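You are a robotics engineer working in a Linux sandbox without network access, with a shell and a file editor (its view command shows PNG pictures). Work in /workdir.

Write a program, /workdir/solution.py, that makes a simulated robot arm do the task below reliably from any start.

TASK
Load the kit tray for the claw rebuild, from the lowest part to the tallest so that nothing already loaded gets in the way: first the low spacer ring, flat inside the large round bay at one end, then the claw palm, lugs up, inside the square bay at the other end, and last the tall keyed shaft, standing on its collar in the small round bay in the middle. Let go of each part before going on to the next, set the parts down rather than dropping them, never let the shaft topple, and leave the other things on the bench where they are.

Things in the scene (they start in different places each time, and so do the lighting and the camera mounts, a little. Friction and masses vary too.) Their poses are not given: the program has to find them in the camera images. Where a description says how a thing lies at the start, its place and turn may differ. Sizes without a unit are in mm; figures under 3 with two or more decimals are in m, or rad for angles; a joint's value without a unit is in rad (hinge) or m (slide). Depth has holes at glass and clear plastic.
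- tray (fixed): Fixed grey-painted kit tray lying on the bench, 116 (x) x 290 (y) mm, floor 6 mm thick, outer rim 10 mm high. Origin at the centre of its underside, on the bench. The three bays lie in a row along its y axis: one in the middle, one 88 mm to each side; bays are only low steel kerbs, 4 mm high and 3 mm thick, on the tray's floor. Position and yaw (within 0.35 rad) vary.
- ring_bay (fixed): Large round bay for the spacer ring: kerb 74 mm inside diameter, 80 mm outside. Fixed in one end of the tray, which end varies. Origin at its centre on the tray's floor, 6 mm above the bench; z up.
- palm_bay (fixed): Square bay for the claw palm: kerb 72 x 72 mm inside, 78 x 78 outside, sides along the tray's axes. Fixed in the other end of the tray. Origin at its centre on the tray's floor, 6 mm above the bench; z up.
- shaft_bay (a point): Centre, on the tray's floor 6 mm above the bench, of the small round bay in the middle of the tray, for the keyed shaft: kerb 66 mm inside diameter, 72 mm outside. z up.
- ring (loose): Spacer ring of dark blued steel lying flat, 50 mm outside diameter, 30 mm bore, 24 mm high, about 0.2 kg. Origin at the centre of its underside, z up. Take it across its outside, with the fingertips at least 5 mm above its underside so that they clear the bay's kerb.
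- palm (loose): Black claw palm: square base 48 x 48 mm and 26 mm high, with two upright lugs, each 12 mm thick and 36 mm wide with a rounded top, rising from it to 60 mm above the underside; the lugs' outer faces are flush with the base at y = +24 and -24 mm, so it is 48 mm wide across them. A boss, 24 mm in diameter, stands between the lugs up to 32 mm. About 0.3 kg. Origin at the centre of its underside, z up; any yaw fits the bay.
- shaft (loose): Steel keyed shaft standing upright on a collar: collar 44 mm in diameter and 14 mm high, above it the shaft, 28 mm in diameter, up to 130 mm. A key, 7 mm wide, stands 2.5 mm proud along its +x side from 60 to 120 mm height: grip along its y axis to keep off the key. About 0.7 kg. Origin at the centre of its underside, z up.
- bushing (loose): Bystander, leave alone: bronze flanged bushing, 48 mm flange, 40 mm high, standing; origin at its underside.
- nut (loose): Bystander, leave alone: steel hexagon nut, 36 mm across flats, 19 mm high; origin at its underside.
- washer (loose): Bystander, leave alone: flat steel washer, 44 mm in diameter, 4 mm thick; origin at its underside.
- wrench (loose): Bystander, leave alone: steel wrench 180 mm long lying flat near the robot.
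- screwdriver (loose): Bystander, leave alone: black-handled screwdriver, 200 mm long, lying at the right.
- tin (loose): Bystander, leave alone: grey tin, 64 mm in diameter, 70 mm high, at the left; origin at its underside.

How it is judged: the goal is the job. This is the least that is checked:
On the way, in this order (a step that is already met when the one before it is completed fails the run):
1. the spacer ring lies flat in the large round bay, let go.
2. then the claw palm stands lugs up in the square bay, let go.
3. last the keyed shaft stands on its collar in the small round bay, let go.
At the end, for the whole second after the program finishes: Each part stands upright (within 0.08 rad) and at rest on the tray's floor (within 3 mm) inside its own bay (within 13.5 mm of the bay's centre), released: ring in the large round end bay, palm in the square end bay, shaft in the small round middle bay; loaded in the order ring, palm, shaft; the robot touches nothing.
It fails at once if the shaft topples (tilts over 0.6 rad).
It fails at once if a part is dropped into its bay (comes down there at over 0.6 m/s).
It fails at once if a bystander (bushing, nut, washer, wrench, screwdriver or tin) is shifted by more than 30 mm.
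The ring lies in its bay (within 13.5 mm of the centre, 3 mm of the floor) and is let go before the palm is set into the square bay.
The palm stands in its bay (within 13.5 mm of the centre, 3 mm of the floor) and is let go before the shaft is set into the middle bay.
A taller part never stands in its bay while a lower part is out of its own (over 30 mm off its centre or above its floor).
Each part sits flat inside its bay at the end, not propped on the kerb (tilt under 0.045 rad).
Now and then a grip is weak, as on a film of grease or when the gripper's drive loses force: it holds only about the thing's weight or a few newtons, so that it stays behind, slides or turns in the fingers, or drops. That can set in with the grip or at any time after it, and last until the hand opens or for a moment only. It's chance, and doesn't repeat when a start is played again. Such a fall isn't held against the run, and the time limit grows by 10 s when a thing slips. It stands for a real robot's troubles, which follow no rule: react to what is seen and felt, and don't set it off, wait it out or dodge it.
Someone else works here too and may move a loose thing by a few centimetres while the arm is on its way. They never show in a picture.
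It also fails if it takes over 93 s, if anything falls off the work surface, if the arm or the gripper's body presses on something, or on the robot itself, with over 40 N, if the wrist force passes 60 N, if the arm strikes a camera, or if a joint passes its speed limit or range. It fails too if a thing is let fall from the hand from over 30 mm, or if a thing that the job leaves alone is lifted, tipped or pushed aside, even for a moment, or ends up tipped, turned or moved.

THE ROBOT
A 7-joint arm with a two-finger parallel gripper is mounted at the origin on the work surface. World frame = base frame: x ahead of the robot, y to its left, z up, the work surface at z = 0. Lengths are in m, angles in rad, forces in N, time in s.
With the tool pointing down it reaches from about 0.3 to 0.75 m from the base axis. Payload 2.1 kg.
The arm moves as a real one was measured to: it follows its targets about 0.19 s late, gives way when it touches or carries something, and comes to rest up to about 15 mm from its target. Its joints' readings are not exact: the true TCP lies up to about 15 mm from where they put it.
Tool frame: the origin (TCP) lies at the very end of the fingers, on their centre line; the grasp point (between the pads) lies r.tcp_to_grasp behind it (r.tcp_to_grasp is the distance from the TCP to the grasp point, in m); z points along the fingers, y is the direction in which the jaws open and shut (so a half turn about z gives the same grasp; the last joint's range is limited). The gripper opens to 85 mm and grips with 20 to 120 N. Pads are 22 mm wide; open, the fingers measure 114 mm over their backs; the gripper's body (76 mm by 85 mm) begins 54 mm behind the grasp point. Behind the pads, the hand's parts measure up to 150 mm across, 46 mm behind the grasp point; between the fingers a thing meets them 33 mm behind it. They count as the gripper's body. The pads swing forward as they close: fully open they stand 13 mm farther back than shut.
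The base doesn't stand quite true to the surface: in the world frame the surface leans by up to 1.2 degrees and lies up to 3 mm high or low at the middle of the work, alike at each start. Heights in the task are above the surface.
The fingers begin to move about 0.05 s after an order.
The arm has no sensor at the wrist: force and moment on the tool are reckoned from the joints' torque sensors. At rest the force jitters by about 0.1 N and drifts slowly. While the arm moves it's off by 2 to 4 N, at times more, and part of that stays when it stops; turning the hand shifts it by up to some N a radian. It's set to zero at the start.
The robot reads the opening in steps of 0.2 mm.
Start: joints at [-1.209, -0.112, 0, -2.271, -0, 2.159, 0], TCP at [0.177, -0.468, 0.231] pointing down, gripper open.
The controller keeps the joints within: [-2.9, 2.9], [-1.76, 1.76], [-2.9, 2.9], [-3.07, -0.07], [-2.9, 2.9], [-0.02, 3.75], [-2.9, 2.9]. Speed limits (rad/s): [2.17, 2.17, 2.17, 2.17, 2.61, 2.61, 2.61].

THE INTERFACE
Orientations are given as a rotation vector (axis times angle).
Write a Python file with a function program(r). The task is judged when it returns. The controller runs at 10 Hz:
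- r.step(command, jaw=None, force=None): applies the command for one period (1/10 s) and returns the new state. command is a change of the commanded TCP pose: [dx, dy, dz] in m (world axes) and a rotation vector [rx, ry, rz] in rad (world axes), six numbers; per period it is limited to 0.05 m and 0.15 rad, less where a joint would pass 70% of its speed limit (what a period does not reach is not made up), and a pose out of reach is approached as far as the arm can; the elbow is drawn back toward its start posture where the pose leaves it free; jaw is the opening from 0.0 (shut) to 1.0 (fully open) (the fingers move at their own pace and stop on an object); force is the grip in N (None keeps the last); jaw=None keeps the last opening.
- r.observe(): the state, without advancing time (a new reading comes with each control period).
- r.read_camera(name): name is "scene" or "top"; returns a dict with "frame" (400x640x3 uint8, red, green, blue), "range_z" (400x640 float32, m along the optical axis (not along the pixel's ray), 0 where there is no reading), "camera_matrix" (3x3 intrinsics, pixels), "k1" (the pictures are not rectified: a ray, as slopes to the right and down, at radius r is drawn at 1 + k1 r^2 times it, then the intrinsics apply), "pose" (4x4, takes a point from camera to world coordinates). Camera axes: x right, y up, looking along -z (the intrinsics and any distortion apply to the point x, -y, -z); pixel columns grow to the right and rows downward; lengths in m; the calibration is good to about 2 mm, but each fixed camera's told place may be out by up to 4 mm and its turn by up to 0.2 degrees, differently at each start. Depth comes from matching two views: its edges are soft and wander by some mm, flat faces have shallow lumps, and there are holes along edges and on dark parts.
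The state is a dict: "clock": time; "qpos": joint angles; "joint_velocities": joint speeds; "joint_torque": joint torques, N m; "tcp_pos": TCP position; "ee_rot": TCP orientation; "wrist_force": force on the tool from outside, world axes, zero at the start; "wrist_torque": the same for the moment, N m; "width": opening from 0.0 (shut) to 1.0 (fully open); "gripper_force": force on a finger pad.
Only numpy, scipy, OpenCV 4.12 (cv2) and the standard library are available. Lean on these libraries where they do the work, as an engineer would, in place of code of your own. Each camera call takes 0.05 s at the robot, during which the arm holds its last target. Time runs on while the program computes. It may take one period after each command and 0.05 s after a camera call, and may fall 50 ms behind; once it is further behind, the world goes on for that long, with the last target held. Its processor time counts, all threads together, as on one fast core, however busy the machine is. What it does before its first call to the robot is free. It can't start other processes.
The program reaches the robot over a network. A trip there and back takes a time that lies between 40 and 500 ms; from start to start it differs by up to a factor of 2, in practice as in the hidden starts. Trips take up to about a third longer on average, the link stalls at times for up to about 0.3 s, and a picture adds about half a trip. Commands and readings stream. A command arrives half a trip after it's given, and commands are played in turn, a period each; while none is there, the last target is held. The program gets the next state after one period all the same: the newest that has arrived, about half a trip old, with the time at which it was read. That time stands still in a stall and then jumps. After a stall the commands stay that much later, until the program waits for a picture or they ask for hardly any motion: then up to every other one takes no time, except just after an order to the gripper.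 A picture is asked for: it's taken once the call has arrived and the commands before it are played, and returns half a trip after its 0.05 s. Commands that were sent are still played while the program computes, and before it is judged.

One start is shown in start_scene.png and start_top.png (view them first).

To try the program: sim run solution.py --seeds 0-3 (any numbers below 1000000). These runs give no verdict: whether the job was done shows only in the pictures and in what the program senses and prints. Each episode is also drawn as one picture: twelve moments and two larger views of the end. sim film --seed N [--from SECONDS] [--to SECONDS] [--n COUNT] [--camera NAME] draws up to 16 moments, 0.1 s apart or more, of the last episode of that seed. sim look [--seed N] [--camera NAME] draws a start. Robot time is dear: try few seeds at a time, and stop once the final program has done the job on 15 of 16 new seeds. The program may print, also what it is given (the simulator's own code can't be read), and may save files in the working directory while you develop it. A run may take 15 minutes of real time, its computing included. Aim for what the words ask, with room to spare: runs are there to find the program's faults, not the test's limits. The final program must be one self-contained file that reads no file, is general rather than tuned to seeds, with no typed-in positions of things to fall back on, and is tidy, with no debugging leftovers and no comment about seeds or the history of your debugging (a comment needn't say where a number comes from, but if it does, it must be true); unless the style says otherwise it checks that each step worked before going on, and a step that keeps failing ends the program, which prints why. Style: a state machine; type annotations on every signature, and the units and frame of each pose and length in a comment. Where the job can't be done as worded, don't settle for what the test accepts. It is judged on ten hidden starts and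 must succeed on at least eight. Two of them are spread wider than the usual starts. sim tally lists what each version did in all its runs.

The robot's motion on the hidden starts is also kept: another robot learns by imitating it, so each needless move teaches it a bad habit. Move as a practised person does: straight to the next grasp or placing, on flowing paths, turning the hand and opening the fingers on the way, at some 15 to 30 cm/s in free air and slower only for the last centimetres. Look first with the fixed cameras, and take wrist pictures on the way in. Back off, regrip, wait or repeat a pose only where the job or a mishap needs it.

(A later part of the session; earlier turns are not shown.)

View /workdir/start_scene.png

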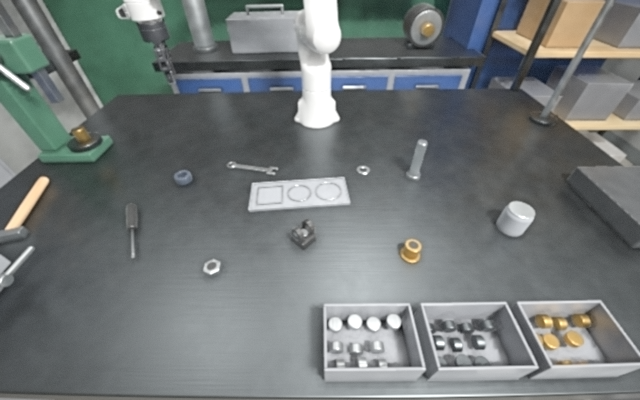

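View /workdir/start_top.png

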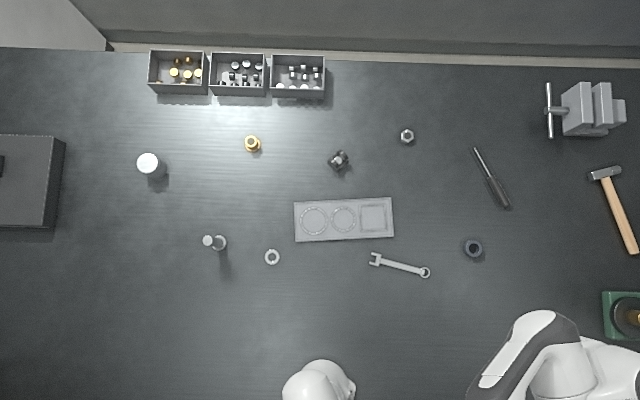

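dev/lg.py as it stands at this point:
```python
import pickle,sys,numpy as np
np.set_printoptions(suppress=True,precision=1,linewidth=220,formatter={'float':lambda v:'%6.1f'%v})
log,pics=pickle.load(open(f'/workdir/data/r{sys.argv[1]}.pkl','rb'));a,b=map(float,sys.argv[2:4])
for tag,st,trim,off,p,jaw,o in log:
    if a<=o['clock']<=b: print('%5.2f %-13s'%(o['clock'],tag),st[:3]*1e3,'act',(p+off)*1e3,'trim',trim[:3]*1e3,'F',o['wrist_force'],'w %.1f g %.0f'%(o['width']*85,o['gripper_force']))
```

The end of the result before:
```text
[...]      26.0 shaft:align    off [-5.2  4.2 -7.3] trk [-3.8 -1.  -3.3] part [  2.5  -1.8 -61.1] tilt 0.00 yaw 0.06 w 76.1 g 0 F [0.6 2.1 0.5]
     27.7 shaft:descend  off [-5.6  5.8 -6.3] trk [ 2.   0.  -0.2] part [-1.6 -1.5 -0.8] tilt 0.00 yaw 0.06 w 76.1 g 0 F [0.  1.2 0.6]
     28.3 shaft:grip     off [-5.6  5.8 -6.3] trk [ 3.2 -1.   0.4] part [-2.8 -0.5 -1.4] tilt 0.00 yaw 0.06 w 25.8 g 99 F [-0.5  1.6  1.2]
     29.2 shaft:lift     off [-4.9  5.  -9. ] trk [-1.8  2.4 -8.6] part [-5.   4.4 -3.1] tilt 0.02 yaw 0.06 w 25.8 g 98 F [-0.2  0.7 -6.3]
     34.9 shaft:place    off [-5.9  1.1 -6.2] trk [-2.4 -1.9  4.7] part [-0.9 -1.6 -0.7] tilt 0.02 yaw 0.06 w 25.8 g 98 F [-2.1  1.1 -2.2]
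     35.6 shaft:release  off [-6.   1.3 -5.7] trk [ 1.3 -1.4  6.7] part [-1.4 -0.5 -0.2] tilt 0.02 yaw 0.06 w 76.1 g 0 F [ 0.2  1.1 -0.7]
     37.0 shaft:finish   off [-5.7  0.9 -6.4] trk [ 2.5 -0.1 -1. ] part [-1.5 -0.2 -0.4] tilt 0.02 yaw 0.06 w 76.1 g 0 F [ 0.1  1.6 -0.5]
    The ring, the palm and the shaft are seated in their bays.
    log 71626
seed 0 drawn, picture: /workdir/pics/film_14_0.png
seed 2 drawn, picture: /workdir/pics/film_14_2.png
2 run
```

```bash
cd /workdir/dev; python3 lg.py 71626 21.0 36.5 | cut -c1-150
```

```text
21.15 palm:place    [ 454.7   18.2   54.7] act [ 451.6   18.4   54.5] trim [   1.9    1.4    3.8] F [   0.2    1.8   -4.1] w 47.1 g 77
21.26 palm:place    [ 455.0   17.2   53.5] act [ 451.7   19.0   54.5] trim [   2.4    0.7    3.8] F [  -0.2    1.8   -4.0] w 47.1 g 77
21.36 palm:place    [ 455.8   15.1   50.8] act [ 452.3   19.0   54.6] trim [   2.9   -0.2    3.8] F [  -0.1    1.8   -3.8] w 47.1 g 77
21.46 palm:place    [ 456.6   12.8   46.7] act [ 453.1   17.9   54.6] trim [   3.6   -0.7    4.0] F [   0.1    1.9   -3.7] w 47.1 g 77
21.55 palm:place    [ 457.2   11.2   41.9] act [ 453.9   15.8   53.6] trim [   4.2   -1.0    4.2] F [   0.3    1.7   -3.6] w 47.1 g 77
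21.67 palm:place    [ 457.4   10.6   37.5] act [ 454.8   12.3   50.7] trim [   4.6   -1.1    4.2] F [   0.2    1.4   -2.5] w 47.1 g 77
21.76 palm:place    [ 457.4   10.6   34.4] act [ 455.2    9.7   47.0] trim [   4.8   -0.5    4.2] F [   0.2    1.1   -3.5] w 47.1 g 77
21.86 palm:place    [ 457.4   10.6   32.8] act [ 455.2    8.0   42.3] trim [   4.9    0.5    4.1] F [   0.5   -0.2   -4.3] w 47.1 g 77
21.97 palm:place    [ 457.4   10.6   32.5] act [ 454.9    7.8   37.4] trim [   5.0    1.4    4.0] F [   0.3   -0.2   -3.6] w 47.1 g 77
22.07 palm:place    [ 457.4   10.6   32.5] act [ 454.4    8.8   34.1] trim [   5.1    1.8    3.9] F [   1.0   -0.2   -4.6] w 47.1 g 77
22.16 palm:place    [ 457.4   10.6   30.5] act [ 454.1   10.1   32.5] trim [   5.3    1.8    3.9] F [  -0.2    1.0   -3.8] w 47.1 g 77
22.26 palm:place    [ 457.4   10.6   28.5] act [ 454.1   11.1   31.9] trim [   5.3    1.8    3.9] F [   0.4    1.5   -3.4] w 47.1 g 77
22.36 palm:place    [ 457.4   10.6   26.5] act [ 454.5   11.6   31.5] trim [   5.3    1.8    3.9] F [   0.3    1.3   -3.3] w 47.1 g 77
22.46 palm:place    [ 457.4   10.6   24.5] act [ 454.7   11.6   30.6] trim [   5.3    1.8    3.9] F [  -0.0    0.3   -3.4] w 47.1 g 77
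22.57 palm:place    [ 457.4   10.6   22.5] act [ 455.0   11.6   29.6] trim [   5.3    1.8    3.9] F [  -0.5    0.1   -1.2] w 47.1 g 77
22.66 palm:place    [ 457.4   10.6   20.5] act [ 455.6   11.6   29.6] trim [   5.3    1.8    3.9] F [  -1.0    0.2   -0.6] w 47.1 g 77
22.77 palm:place    [ 457.4   10.6   18.5] act [ 456.2   11.6   29.5] trim [   5.3    1.8    3.9] F [  -1.5   -0.2    1.8] w 47.1 g 78
22.86 palm:place    [ 457.4   10.6   24.0] act [ 456.7   11.6   29.5] trim [   5.3    1.8    3.9] F [  -1.6    0.6    2.9] w 47.1 g 78
22.96 palm:release  [ 457.4   10.6   24.0] act [ 457.1   11.6   29.5] trim [   5.3    1.8    3.9] F [  -1.5    0.6    2.7] w 47.1 g 78
23.06 palm:release  [ 457.4   10.6   24.0] act [ 457.0   11.6   29.3] trim [   5.3    1.8    3.9] F [  -0.2    0.5    0.6] w 56.3 g 0
23.16 palm:release  [ 457.4   10.6   24.0] act [ 457.2   11.7   29.4] trim [   5.3    1.8    3.9] F [  -0.3    0.5    0.7] w 70.7 g 0
23.26 palm:release  [ 457.4   10.6   24.0] act [ 457.4   11.8   29.5] trim [   5.3    1.8    3.9] F [  -0.5    0.8    0.8] w 83.6 g 0
23.51 shaft:approach [ 457.3   10.2   23.7] act [ 457.4   11.5   28.9] trim [   4.9    0.6    1.3] F [  -0.6    0.8    0.7] w 85.1 g 0
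23.62 shaft:approach [ 457.3   10.2   25.7] act [ 457.4   11.4   28.9] trim [   2.7   -0.1   -0.9] F [  -0.3    0.8    0.8] w 85.1 g 0
23.71 shaft:approach [ 457.3   10.2   30.9] act [ 457.2   11.2   28.5] trim [   1.1   -0.7   -0.9] F [  -0.8    0.8    0.8] w 85.1 g 0
23.81 shaft:approach [ 457.3   10.2   40.0] act [ 456.7   10.8   27.9] trim [   0.2   -1.1   -0.6] F [  -1.3    0.3    0.9] w 85.1 g 0
23.91 shaft:approach [ 457.3   10.2   53.0] act [ 457.0   10.7   28.0] trim [  -0.8   -1.3   -0.5] F [  -0.8    0.8    1.4] w 85.1 g 0
24.01 shaft:approach [ 457.3   10.2   69.2] act [ 458.4   10.8   29.6] trim [  -1.9   -1.7   -0.7] F [  -0.1    1.6   -0.4] w 85.1 g 0
24.11 shaft:approach [ 457.3    9.5   87.1] act [ 458.9   11.2   35.4] trim [  -2.7   -2.1   -0.8] F [   0.2    1.5   -0.8] w 85.1 g 0
24.22 shaft:approach [ 457.5    5.9  105.2] act [ 459.6   11.5   48.2] trim [  -3.2   -2.6   -0.7] F [   1.0    1.5   -0.3] w 85.1 g 0
24.31 shaft:approach [ 457.8   -2.4  121.9] act [ 460.3   11.3   63.4] trim [  -3.5   -3.0   -0.7] F [  -0.2    0.9   -1.0] w 85.1 g 0
24.41 shaft:approach [ 458.4  -16.4  135.7] act [ 461.0    9.5   82.6] trim [  -3.6   -3.2   -0.5] F [  -0.2    1.3   -0.7] w 76.8 g 0
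24.51 shaft:approach [ 459.2  -35.9  145.7] act [ 461.3    4.5  102.1] trim [  -2.4   -3.4    0.5] F [   0.1    1.9   -0.3] w 76.1 g 0
24.61 shaft:approach [ 460.2  -59.5  151.8] act [ 461.5   -5.9  119.8] trim [  -1.7   -3.7    1.2] F [   0.7    1.8    0.4] w 76.1 g 0
24.71 shaft:approach [ 461.3  -85.3  154.4] act [ 462.2  -22.6  134.4] trim [  -1.6   -3.8    1.5] F [  -0.5    1.9    0.6] w 76.1 g 0
24.81 shaft:approach [ 462.4 -111.2  155.0] act [ 463.1  -45.0  145.0] trim [  -1.6   -3.9    1.7] F [  -0.1    1.2    0.9] w 76.1 g 0
24.92 shaft:approach [ 463.5 -137.2  155.0] act [ 463.7  -73.0  151.6] trim [  -2.5   -3.6   -0.0] F [  -0.0    1.5   -0.7] w 76.1 g 0
25.01 shaft:approach [ 464.6 -162.8  155.0] act [ 462.9  -97.4  155.2] trim [  -2.8   -1.9   -0.9] F [  -0.7    1.6   -0.5] w 76.1 g 0
25.06 shaft:approach [ 465.6 -185.9  155.0] act [ 462.1 -110.6  156.5] trim [  -2.9   -0.9   -1.4] F [  -0.2    2.0   -0.3] w 76.1 g 0
25.21 shaft:approach [ 466.4 -204.5  155.0] act [ 459.9 -149.3  157.2] trim [  -3.0   -0.3   -1.7] F [  -0.4    1.7   -0.3] w 76.1 g 0
25.31 shaft:approach [ 466.9 -217.6  155.0] act [ 459.1 -173.2  156.5] trim [  -3.0    0.0   -2.1] F [   0.2    0.5   -1.3] w 76.1 g 0
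25.41 shaft:approach [ 467.2 -225.0  155.0] act [ 459.1 -191.1  155.3] trim [  -3.0    0.3   -2.3] F [  -1.3    2.3   -0.2] w 76.1 g 0
25.51 shaft:approach [ 467.4 -228.0  155.0] act [ 460.0 -205.3  154.3] trim [  -3.0    0.4   -2.4] F [  -0.4    1.0    0.9] w 76.1 g 0
25.61 shaft:approach [ 467.4 -228.4  155.0] act [ 461.1 -216.7  153.5] trim [  -3.0    0.5   -2.3] F [  -0.8    1.2    0.0] w 76.1 g 0
25.71 shaft:approach [ 467.4 -228.4  155.0] act [ 461.8 -224.8  152.7] trim [  -2.9    0.6   -2.2] F [  -0.1    1.0   -0.7] w 76.1 g 0
25.81 shaft:approach [ 467.4 -228.4  155.0] act [ 462.3 -229.2  152.1] trim [  -2.5    1.2   -2.0] F [   0.3    1.6   -0.0] w 76.1 g 0
26.11 shaft:descend [ 468.9 -225.7  153.2] act [ 465.7 -225.7  150.2] trim [  -1.6    2.5   -1.5] F [   0.6    1.3    0.0] w 76.1 g 0
26.21 shaft:descend [ 468.8 -225.8  152.2] act [ 466.0 -225.2  150.2] trim [  -1.2    2.8   -1.2] F [   0.5    0.9    0.5] w 76.1 g 0
26.31 shaft:descend [ 468.7 -226.1  149.6] act [ 466.4 -224.6  150.3] trim [  -0.9    2.6   -0.9] F [  -0.2    0.6   -0.7] w 76.1 g 0
26.41 shaft:descend [ 468.5 -226.6  145.1] act [ 466.8 -223.9  150.3] trim [   2.2    0.6    0.2] F [  -0.6    1.0   -0.3] w 76.1 g 0
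26.51 shaft:descend [ 468.2 -227.1  138.7] act [ 466.7 -223.6  149.6] trim [   3.8   -0.7    0.6] F [  -0.3    0.9   -0.6] w 76.1 g 0
26.61 shaft:descend [ 468.0 -227.7  130.7] act [ 466.2 -223.7  148.0] trim [   3.8   -1.1   -0.1] F [  -0.7    0.0   -0.3] w 76.1 g 0
26.72 shaft:descend [ 467.8 -228.1  121.9] act [ 465.7 -224.6  144.5] trim [   3.4   -1.2   -0.9] F [  -1.0   -0.1    0.3] w 76.1 g 0
26.81 shaft:descend [ 467.7 -228.4  113.0] act [ 466.4 -226.1  139.5] trim [   3.4   -1.1   -1.3] F [  -1.1    1.3    1.4] w 76.1 g 0
26.91 shaft:descend [ 467.6 -228.5  104.8] act [ 467.5 -227.6  131.8] trim [   3.4   -0.8   -1.7] F [  -0.4    1.3    0.6] w 76.1 g 0
27.01 shaft:descend [ 467.6 -228.5   98.1] act [ 468.4 -228.7  122.3] trim [   3.5   -0.5   -1.9] F [  -0.4    1.3   -0.1] w 76.1 g 0
27.12 shaft:descend [ 467.6 -228.5   93.3] act [ 468.8 -229.0  111.5] trim [   3.6   -0.1   -2.1] F [  -1.0    1.4   -0.3] w 76.1 g 0
27.22 shaft:descend [ 467.6 -228.5   90.4] act [ 468.9 -228.8  102.7] trim [   3.5    0.0   -2.1] F [  -0.0    2.3   -0.4] w 76.1 g 0
27.31 shaft:descend [ 467.6 -228.5   89.2] act [ 469.0 -228.4   96.4] trim [   3.4   -0.0   -2.2] F [  -1.0    1.8    0.3] w 76.1 g 0
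27.41 shaft:descend [ 467.6 -228.5   89.0] act [ 469.2 -228.1   91.8] trim [   3.2   -0.3   -2.2] F [  -0.6    0.9    0.3] w 76.1 g 0
27.51 shaft:descend [ 467.6 -228.5   89.0] act [ 469.3 -228.1   89.4] trim [   3.5   -0.8   -0.8] F [  -0.8    1.2    0.4] w 76.1 g 0
27.77 shaft:grip    [ 467.2 -227.0   90.0] act [ 469.3 -227.4   89.9] trim [   3.5   -0.8   -0.8] F [  -0.2    1.2    0.4] w 76.1 g 0
27.87 shaft:grip    [ 467.2 -227.0   90.0] act [ 469.4 -227.6   89.9] trim [   3.5   -0.8   -0.8] F [  -0.1    1.5    0.6] w 65.6 g 0
27.97 shaft:grip    [ 467.2 -227.0   90.0] act [ 469.5 -227.4   89.9] trim [   3.5   -0.8   -0.8] F [  -0.0    1.7    0.6] w 51.0 g 0
28.07 shaft:grip    [ 467.2 -227.0   90.0] act [ 469.5 -227.2   89.8] trim [   3.5   -0.8   -0.8] F [   0.1    1.6    0.2] w 35.6 g 0
28.17 shaft:grip    [ 467.2 -227.0   90.0] act [ 470.3 -228.1   90.5] trim [   3.5   -0.8   -0.8] F [   1.9    2.0   -3.8] w 25.8 g 98
28.27 shaft:grip    [ 467.2 -227.0   90.0] act [ 470.4 -228.0   90.4] trim [   3.5   -0.8   -0.8] F [  -0.5    1.6    1.2] w 25.8 g 99
28.36 shaft:lift    [ 467.2 -227.0   91.0] act [ 470.4 -228.0   90.3] trim [   3.0   -1.8    5.0] F [  -0.5    1.4    2.4] w 25.8 g 99
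28.47 shaft:lift    [ 467.2 -227.0   96.6] act [ 470.4 -228.1   90.4] trim [  -0.7   -0.7    6.8] F [  -0.2    1.0    1.2] w 25.8 g 99
28.57 shaft:lift    [ 467.2 -227.0  106.4] act [ 470.4 -228.1   90.5] trim [  -2.5   -0.3    7.8] F [  -0.0    0.7   -0.4] w 25.8 g 99
28.67 shaft:lift    [ 467.2 -227.0  115.4] act [ 470.5 -228.1   90.6] trim [  -3.5   -0.1    8.3] F [   0.2    0.9   -4.1] w 25.8 g 99
28.77 shaft:lift    [ 467.2 -227.0  119.6] act [ 469.7 -227.4   90.9] trim [  -4.0   -0.0    8.7] F [   0.3    1.4   -6.6] w 25.8 g 98
28.87 shaft:lift    [ 467.2 -227.0  120.0] act [ 467.5 -225.5   93.8] trim [  -4.3   -0.2    9.0] F [   1.1    2.0   -7.4] w 25.8 g 98
28.97 shaft:lift    [ 467.2 -227.0  120.0] act [ 466.0 -224.3  100.0] trim [  -4.5   -0.5    9.3] F [  -0.9    2.1   -7.9] w 25.8 g 98
29.26 shaft:carry   [ 468.1 -227.4  117.9] act [ 466.1 -225.7  110.3] trim [  -3.6   -0.9    9.9] F [  -0.9    1.0   -6.3] w 25.8 g 98
29.36 shaft:carry   [ 469.1 -225.7  119.9] act [ 465.9 -226.0  110.4] trim [  -2.8   -0.4   10.5] F [  -1.2    1.1   -7.0] w 25.8 g 98
29.46 shaft:carry   [ 471.7 -221.3  120.6] act [ 466.0 -225.8  110.4] trim [  -1.8    0.3   11.3] F [  -1.1    0.8   -6.8] w 25.8 g 98
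29.56 shaft:carry   [ 476.4 -213.6  120.6] act [ 466.7 -224.6  110.6] trim [  -1.2    0.7   12.1] F [  -1.4    0.8   -6.6] w 25.8 g 98
29.66 shaft:carry   [ 482.9 -202.5  120.6] act [ 468.6 -221.4  111.4] trim [  -0.9    1.0   12.9] F [  -1.1    0.8   -7.0] w 25.8 g 98
29.76 shaft:carry   [ 490.9 -188.7  120.6] act [ 472.0 -215.7  112.5] trim [  -0.8    1.1   13.5] F [  -2.1    0.6   -7.1] w 25.8 g 98
29.86 shaft:carry   [ 499.7 -173.3  120.6] act [ 477.2 -207.0  113.8] trim [  -0.9    1.2   14.1] F [  -1.9    0.5   -7.4] w 25.8 g 98
29.97 shaft:carry   [ 508.5 -157.6  120.6] act [ 484.6 -193.7  115.5] trim [  -1.4    1.5   13.3] F [  -1.2    0.7   -6.1] w 25.8 g 98
30.06 shaft:carry   [ 517.1 -141.8  120.6] act [ 491.8 -179.5  117.2] trim [  -1.9    1.7   12.6] F [  -0.4    1.2   -6.7] w 25.8 g 98
30.16 shaft:carry   [ 525.5 -125.8  120.6] act [ 499.6 -162.3  119.2] trim [  -2.0    1.7   12.4] F [  -0.5    1.7   -7.1] w 25.8 g 98
30.26 shaft:carry   [ 533.6 -109.8  120.6] act [ 507.0 -144.7  120.7] trim [  -1.9    1.6   12.3] F [  -0.2    1.6   -6.2] w 25.8 g 98
30.36 shaft:carry   [ 541.6  -93.7  120.6] act [ 514.3 -128.0  121.5] trim [  -1.6    1.4   12.3] F [   0.2    1.8   -6.5] w 25.8 g 98
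30.45 shaft:carry   [ 549.2  -77.4  120.6] act [ 521.2 -113.4  121.6] trim [  -1.5    1.3   12.2] F [  -1.0    1.3   -7.1] w 25.8 g 98
30.57 shaft:carry   [ 556.4  -60.9  120.6] act [ 530.2  -95.4  121.4] trim [  -1.9    1.3   11.9] F [  -0.1    1.3   -7.6] w 25.8 g 98
30.63 shaft:carry   [ 563.3  -44.2  120.6] act [ 535.3  -85.0  121.2] trim [  -2.3    1.4   11.7] F [  -0.6    1.0   -6.9] w 25.8 g 98
30.63 shaft:carry   [ 569.6  -27.4  120.6] act [ 535.3  -85.0  121.2] trim [  -2.5    1.4   11.6] F [  -0.6    1.0   -6.9] w 25.8 g 98
30.63 shaft:carry   [ 575.3  -10.3  120.6] act [ 535.3  -85.0  121.2] trim [  -2.6    1.5   11.5] F [  -0.6    1.0   -6.9] w 25.8 g 98
30.96 shaft:carry   [ 580.0    7.1  120.6] act [ 555.1  -38.4  119.9] trim [  -2.6    1.6   11.4] F [  -0.2    3.1   -7.0] w 25.8 g 98
31.06 shaft:carry   [ 583.5   24.7  120.6] act [ 556.9  -34.8  119.3] trim [  -2.7    1.5   11.4] F [  -0.1    1.2   -6.9] w 25.8 g 98
31.16 shaft:carry   [ 585.3   42.6  120.6] act [ 558.9  -30.7  119.2] trim [  -2.7    1.4   11.5] F [  -1.0   -0.5   -7.2] w 25.8 g 98
31.25 shaft:carry   [ 584.3   60.6  120.6] act [ 562.5  -20.9  119.5] trim [  -2.1    1.4   11.9] F [  -1.1    0.1   -7.9] w 25.8 g 98
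31.36 shaft:carry   [ 578.6   77.6  120.6] act [ 568.0   -2.4  119.8] trim [   1.4    1.3   13.0] F [   0.0    0.7   -7.7] w 25.8 g 98
31.47 shaft:carry   [ 566.9   91.0  120.6] act [ 572.9   19.6  120.0] trim [   2.6    1.3   14.7] F [  -0.2    1.6   -6.9] w 25.8 g 98
31.56 shaft:carry   [ 550.7   98.5  120.6] act [ 575.6   38.1  119.8] trim [   3.1    1.3   15.5] F [  -0.8    2.4   -7.3] w 25.8 g 98
31.66 shaft:carry   [ 533.0  100.9  120.6] act [ 576.9   56.8  119.5] trim [   3.3    1.5   16.0] F [  -0.3    1.9   -5.5] w 25.8 g 98
31.76 shaft:carry   [ 516.3  100.3  120.6] act [ 575.7   73.9  119.3] trim [   3.2    3.4   16.4] F [  -0.9    2.0   -7.2] w 25.8 g 98
31.86 shaft:carry   [ 502.4   98.3  120.6] act [ 572.7   89.4  119.0] trim [   2.9    4.8   16.6] F [   0.8    3.7   -7.0] w 25.8 g 98
31.96 shaft:carry   [ 492.3   96.3  120.6] act [ 564.4  100.8  118.0] trim [   2.6    5.4   16.8] F [   0.6    2.9   -7.9] w 25.8 g 98
32.06 shaft:carry   [ 486.1   94.9  120.6] act [ 551.3  106.3  117.3] trim [   2.3    5.2   17.1] F [   1.0    4.2   -8.2] w 25.8 g 98
32.15 shaft:carry   [ 483.3   94.2  120.6] act [ 537.3  106.7  117.3] trim [   2.3    3.3   17.4] F [   0.7    2.6   -7.3] w 25.8 g 98
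32.26 shaft:carry   [ 482.6   94.1  120.6] act [ 520.1  104.4  118.0] trim [   2.3    2.0   17.7] F [  -0.1    2.3   -8.4] w 25.8 g 98
32.36 shaft:carry   [ 482.6   94.1  120.6] act [ 505.8  102.2  119.2] trim [   2.0    1.3   17.8] F [  -0.5    2.1   -6.6] w 25.8 g 98
32.46 shaft:carry   [ 482.6   94.1  120.6] act [ 494.8   99.8  120.6] trim [   1.6    0.7   17.9] F [  -2.5    2.1   -6.7] w 25.8 g 98
32.56 shaft:carry   [ 482.6   94.1  120.6] act [ 487.8   96.8  121.9] trim [   0.9    0.3   17.9] F [  -2.1    1.3   -6.8] w 25.8 g 98
32.66 shaft:carry   [ 482.6   94.1  120.6] act [ 484.3   94.1  122.9] trim [   0.4    0.1   17.7] F [  -0.5    1.4   -7.3] w 25.8 g 98
33.10 shaft:place   [ 481.7   90.3  123.2] act [ 481.3   87.1  125.7] trim [   0.1    1.6   17.2] F [  -0.8    2.0   -6.5] w 25.8 g 98
33.21 shaft:place   [ 482.1   91.3  122.1] act [ 480.9   87.4  125.5] trim [  -0.4    2.6   16.0] F [  -0.7    1.5   -6.9] w 25.8 g 98
33.30 shaft:place   [ 483.0   93.3  119.5] act [ 480.8   88.2  125.2] trim [  -0.9    3.1   14.3] F [  -0.6    1.3   -6.3] w 25.8 g 98
33.40 shaft:place   [ 484.0   95.7  115.5] act [ 480.4   89.8  124.6] trim [  -1.0    3.0   13.0] F [  -0.7    1.4   -7.3] w 25.8 g 98
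33.50 shaft:place   [ 484.8   97.5  110.7] act [ 479.5   91.9  123.3] trim [  -0.8    2.6   12.0] F [  -0.8    2.1   -7.2] w 25.8 g 98
33.60 shaft:place   [ 485.1   98.3  106.1] act [ 478.5   94.1  121.3] trim [  -0.1    2.0   11.4] F [  -0.7    2.1   -5.6] w 25.8 g 98
33.71 shaft:place   [ 485.1   98.4  102.5] act [ 478.0   96.3  117.6] trim [   1.1    1.5   11.3] F [  -0.5    0.8   -5.4] w 25.8 g 98
33.80 shaft:place   [ 485.1   98.4  100.5] act [ 478.2   97.5  113.3] trim [   2.2    0.7   11.2] F [   0.1    2.0   -6.1] w 25.8 g 98
33.90 shaft:place   [ 485.1   98.4   99.8] act [ 478.8   98.1  108.2] trim [   3.0   -0.1   11.0] F [  -0.7    1.6   -7.0] w 25.8 g 98
34.00 shaft:place   [ 485.1   98.4   99.8] act [ 479.4   97.7  103.9] trim [   3.5   -0.5   10.7] F [   0.1    1.3   -7.5] w 25.8 g 98
34.10 shaft:place   [ 485.1   98.4   97.8] act [ 479.8   96.8  101.1] trim [   3.8   -0.4   10.5] F [   0.6    1.9   -7.7] w 25.8 g 98
34.20 shaft:place   [ 485.1   98.4   95.8] act [ 480.1   95.9   99.8] trim [   4.1    0.0   10.3] F [  -0.1    1.4   -7.8] w 25.8 g 98
34.30 shaft:place   [ 485.1   98.4   93.8] act [ 480.7   95.6   99.1] trim [   4.1    0.0   10.3] F [   0.3    1.5   -7.5] w 25.8 g 98
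34.40 shaft:place   [ 485.1   98.4   91.8] act [ 481.3   95.8   98.1] trim [   4.1    0.0   10.3] F [   0.5    1.8   -7.5] w 25.8 g 98
34.47 shaft:place   [ 485.1   98.4   89.8] act [ 481.5   96.0   97.1] trim [   4.1    0.0   10.3] F [   0.6    1.4   -7.5] w 25.8 g 98
34.60 shaft:place   [ 485.1   98.4   87.8] act [ 482.0   96.4   95.3] trim [   4.1    0.0   10.3] F [   0.2    1.7   -5.8] w 25.8 g 98
34.70 shaft:place   [ 485.1   98.4   85.8] act [ 482.4   96.4   95.3] trim [   4.1    0.0   10.3] F [  -1.3    1.7   -4.8] w 25.8 g 98
34.81 shaft:place   [ 485.1   98.4   85.8] act [ 482.5   96.4   95.2] trim [   4.1    0.0   10.3] F [  -1.6    1.4   -3.3] w 25.8 g 98
34.90 shaft:place   [ 485.1   98.4   90.5] act [ 482.8   96.4   95.2] trim [   4.1    0.0   10.3] F [  -2.1    1.1   -2.2] w 25.8 g 98
34.99 shaft:release [ 485.1   98.4   90.5] act [ 483.0   96.5   95.2] trim [   4.1    0.0   10.3] F [  -2.1    1.4   -1.7] w 25.8 g 98
35.10 shaft:release [ 485.1   98.4   90.5] act [ 483.0   96.5   95.1] trim [   4.1    0.0   10.3] F [  -1.2    1.7   -1.8] w 29.5 g 0
35.20 shaft:release [ 485.1   98.4   90.5] act [ 484.7   96.9   96.0] trim [   4.1    0.0   10.3] F [  -0.9    2.2   -0.3] w 44.1 g 0
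35.30 shaft:release [ 485.1   98.4   90.5] act [ 485.9   97.0   96.8] trim [   4.1    0.0   10.3] F [   0.1    2.2   -0.4] w 58.8 g 0
35.40 shaft:release [ 485.1   98.4   90.5] act [ 486.4   97.0   97.1] trim [   4.1    0.0   10.3] F [   0.3    1.2   -0.6] w 72.9 g 0
35.70 shaft:finish  [ 485.1   98.6   91.0] act [ 486.4   97.3   97.7] trim [   4.1    0.0   10.3] F [   0.1    1.3   -0.6] w 76.1 g 0
35.80 shaft:finish  [ 485.1   98.6   91.5] act [ 486.4   97.3   97.7] trim [   3.0    1.2    4.6] F [   0.3    1.5   -1.0] w 76.1 g 0
35.90 shaft:finish  [ 485.1   98.6   94.9] act [ 486.4   97.3   97.7] trim [   0.1    1.6    0.9] F [   0.3    1.2   -0.7] w 76.1 g 0
36.01 shaft:finish  [ 485.1   98.6  102.8] act [ 486.4   97.4   97.7] trim [  -1.4    1.9    0.9] F [   0.5    1.7   -0.8] w 76.1 g 0
36.10 shaft:finish  [ 485.1   98.6  115.4] act [ 486.3   97.7   97.7] trim [  -2.0    2.3    1.1] F [   0.2    1.7   -0.7] w 76.1 g 0
36.20 shaft:finish  [ 485.1   98.6  130.8] act [ 486.5   97.9   98.1] trim [  -2.4    2.5    1.3] F [  -0.4    1.6   -1.6] w 76.1 g 0
36.30 shaft:finish  [ 485.1   98.6  146.3] act [ 487.1   97.8  102.3] trim [  -2.6    2.5    1.5] F [  -0.4    1.9   -2.1] w 76.1 g 0
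36.40 shaft:finish  [ 485.1   98.6  159.0] act [ 487.4   97.7  112.9] trim [  -2.7    2.6    1.6] F [  -1.5    1.3   -1.5] w 76.1 g 0
36.50 shaft:finish  [ 485.1   98.6  167.0] act [ 488.4   97.8  128.5] trim [  -2.9    2.8    1.8] F [  -0.2    2.0   -0.9] w 76.1 g 0
```

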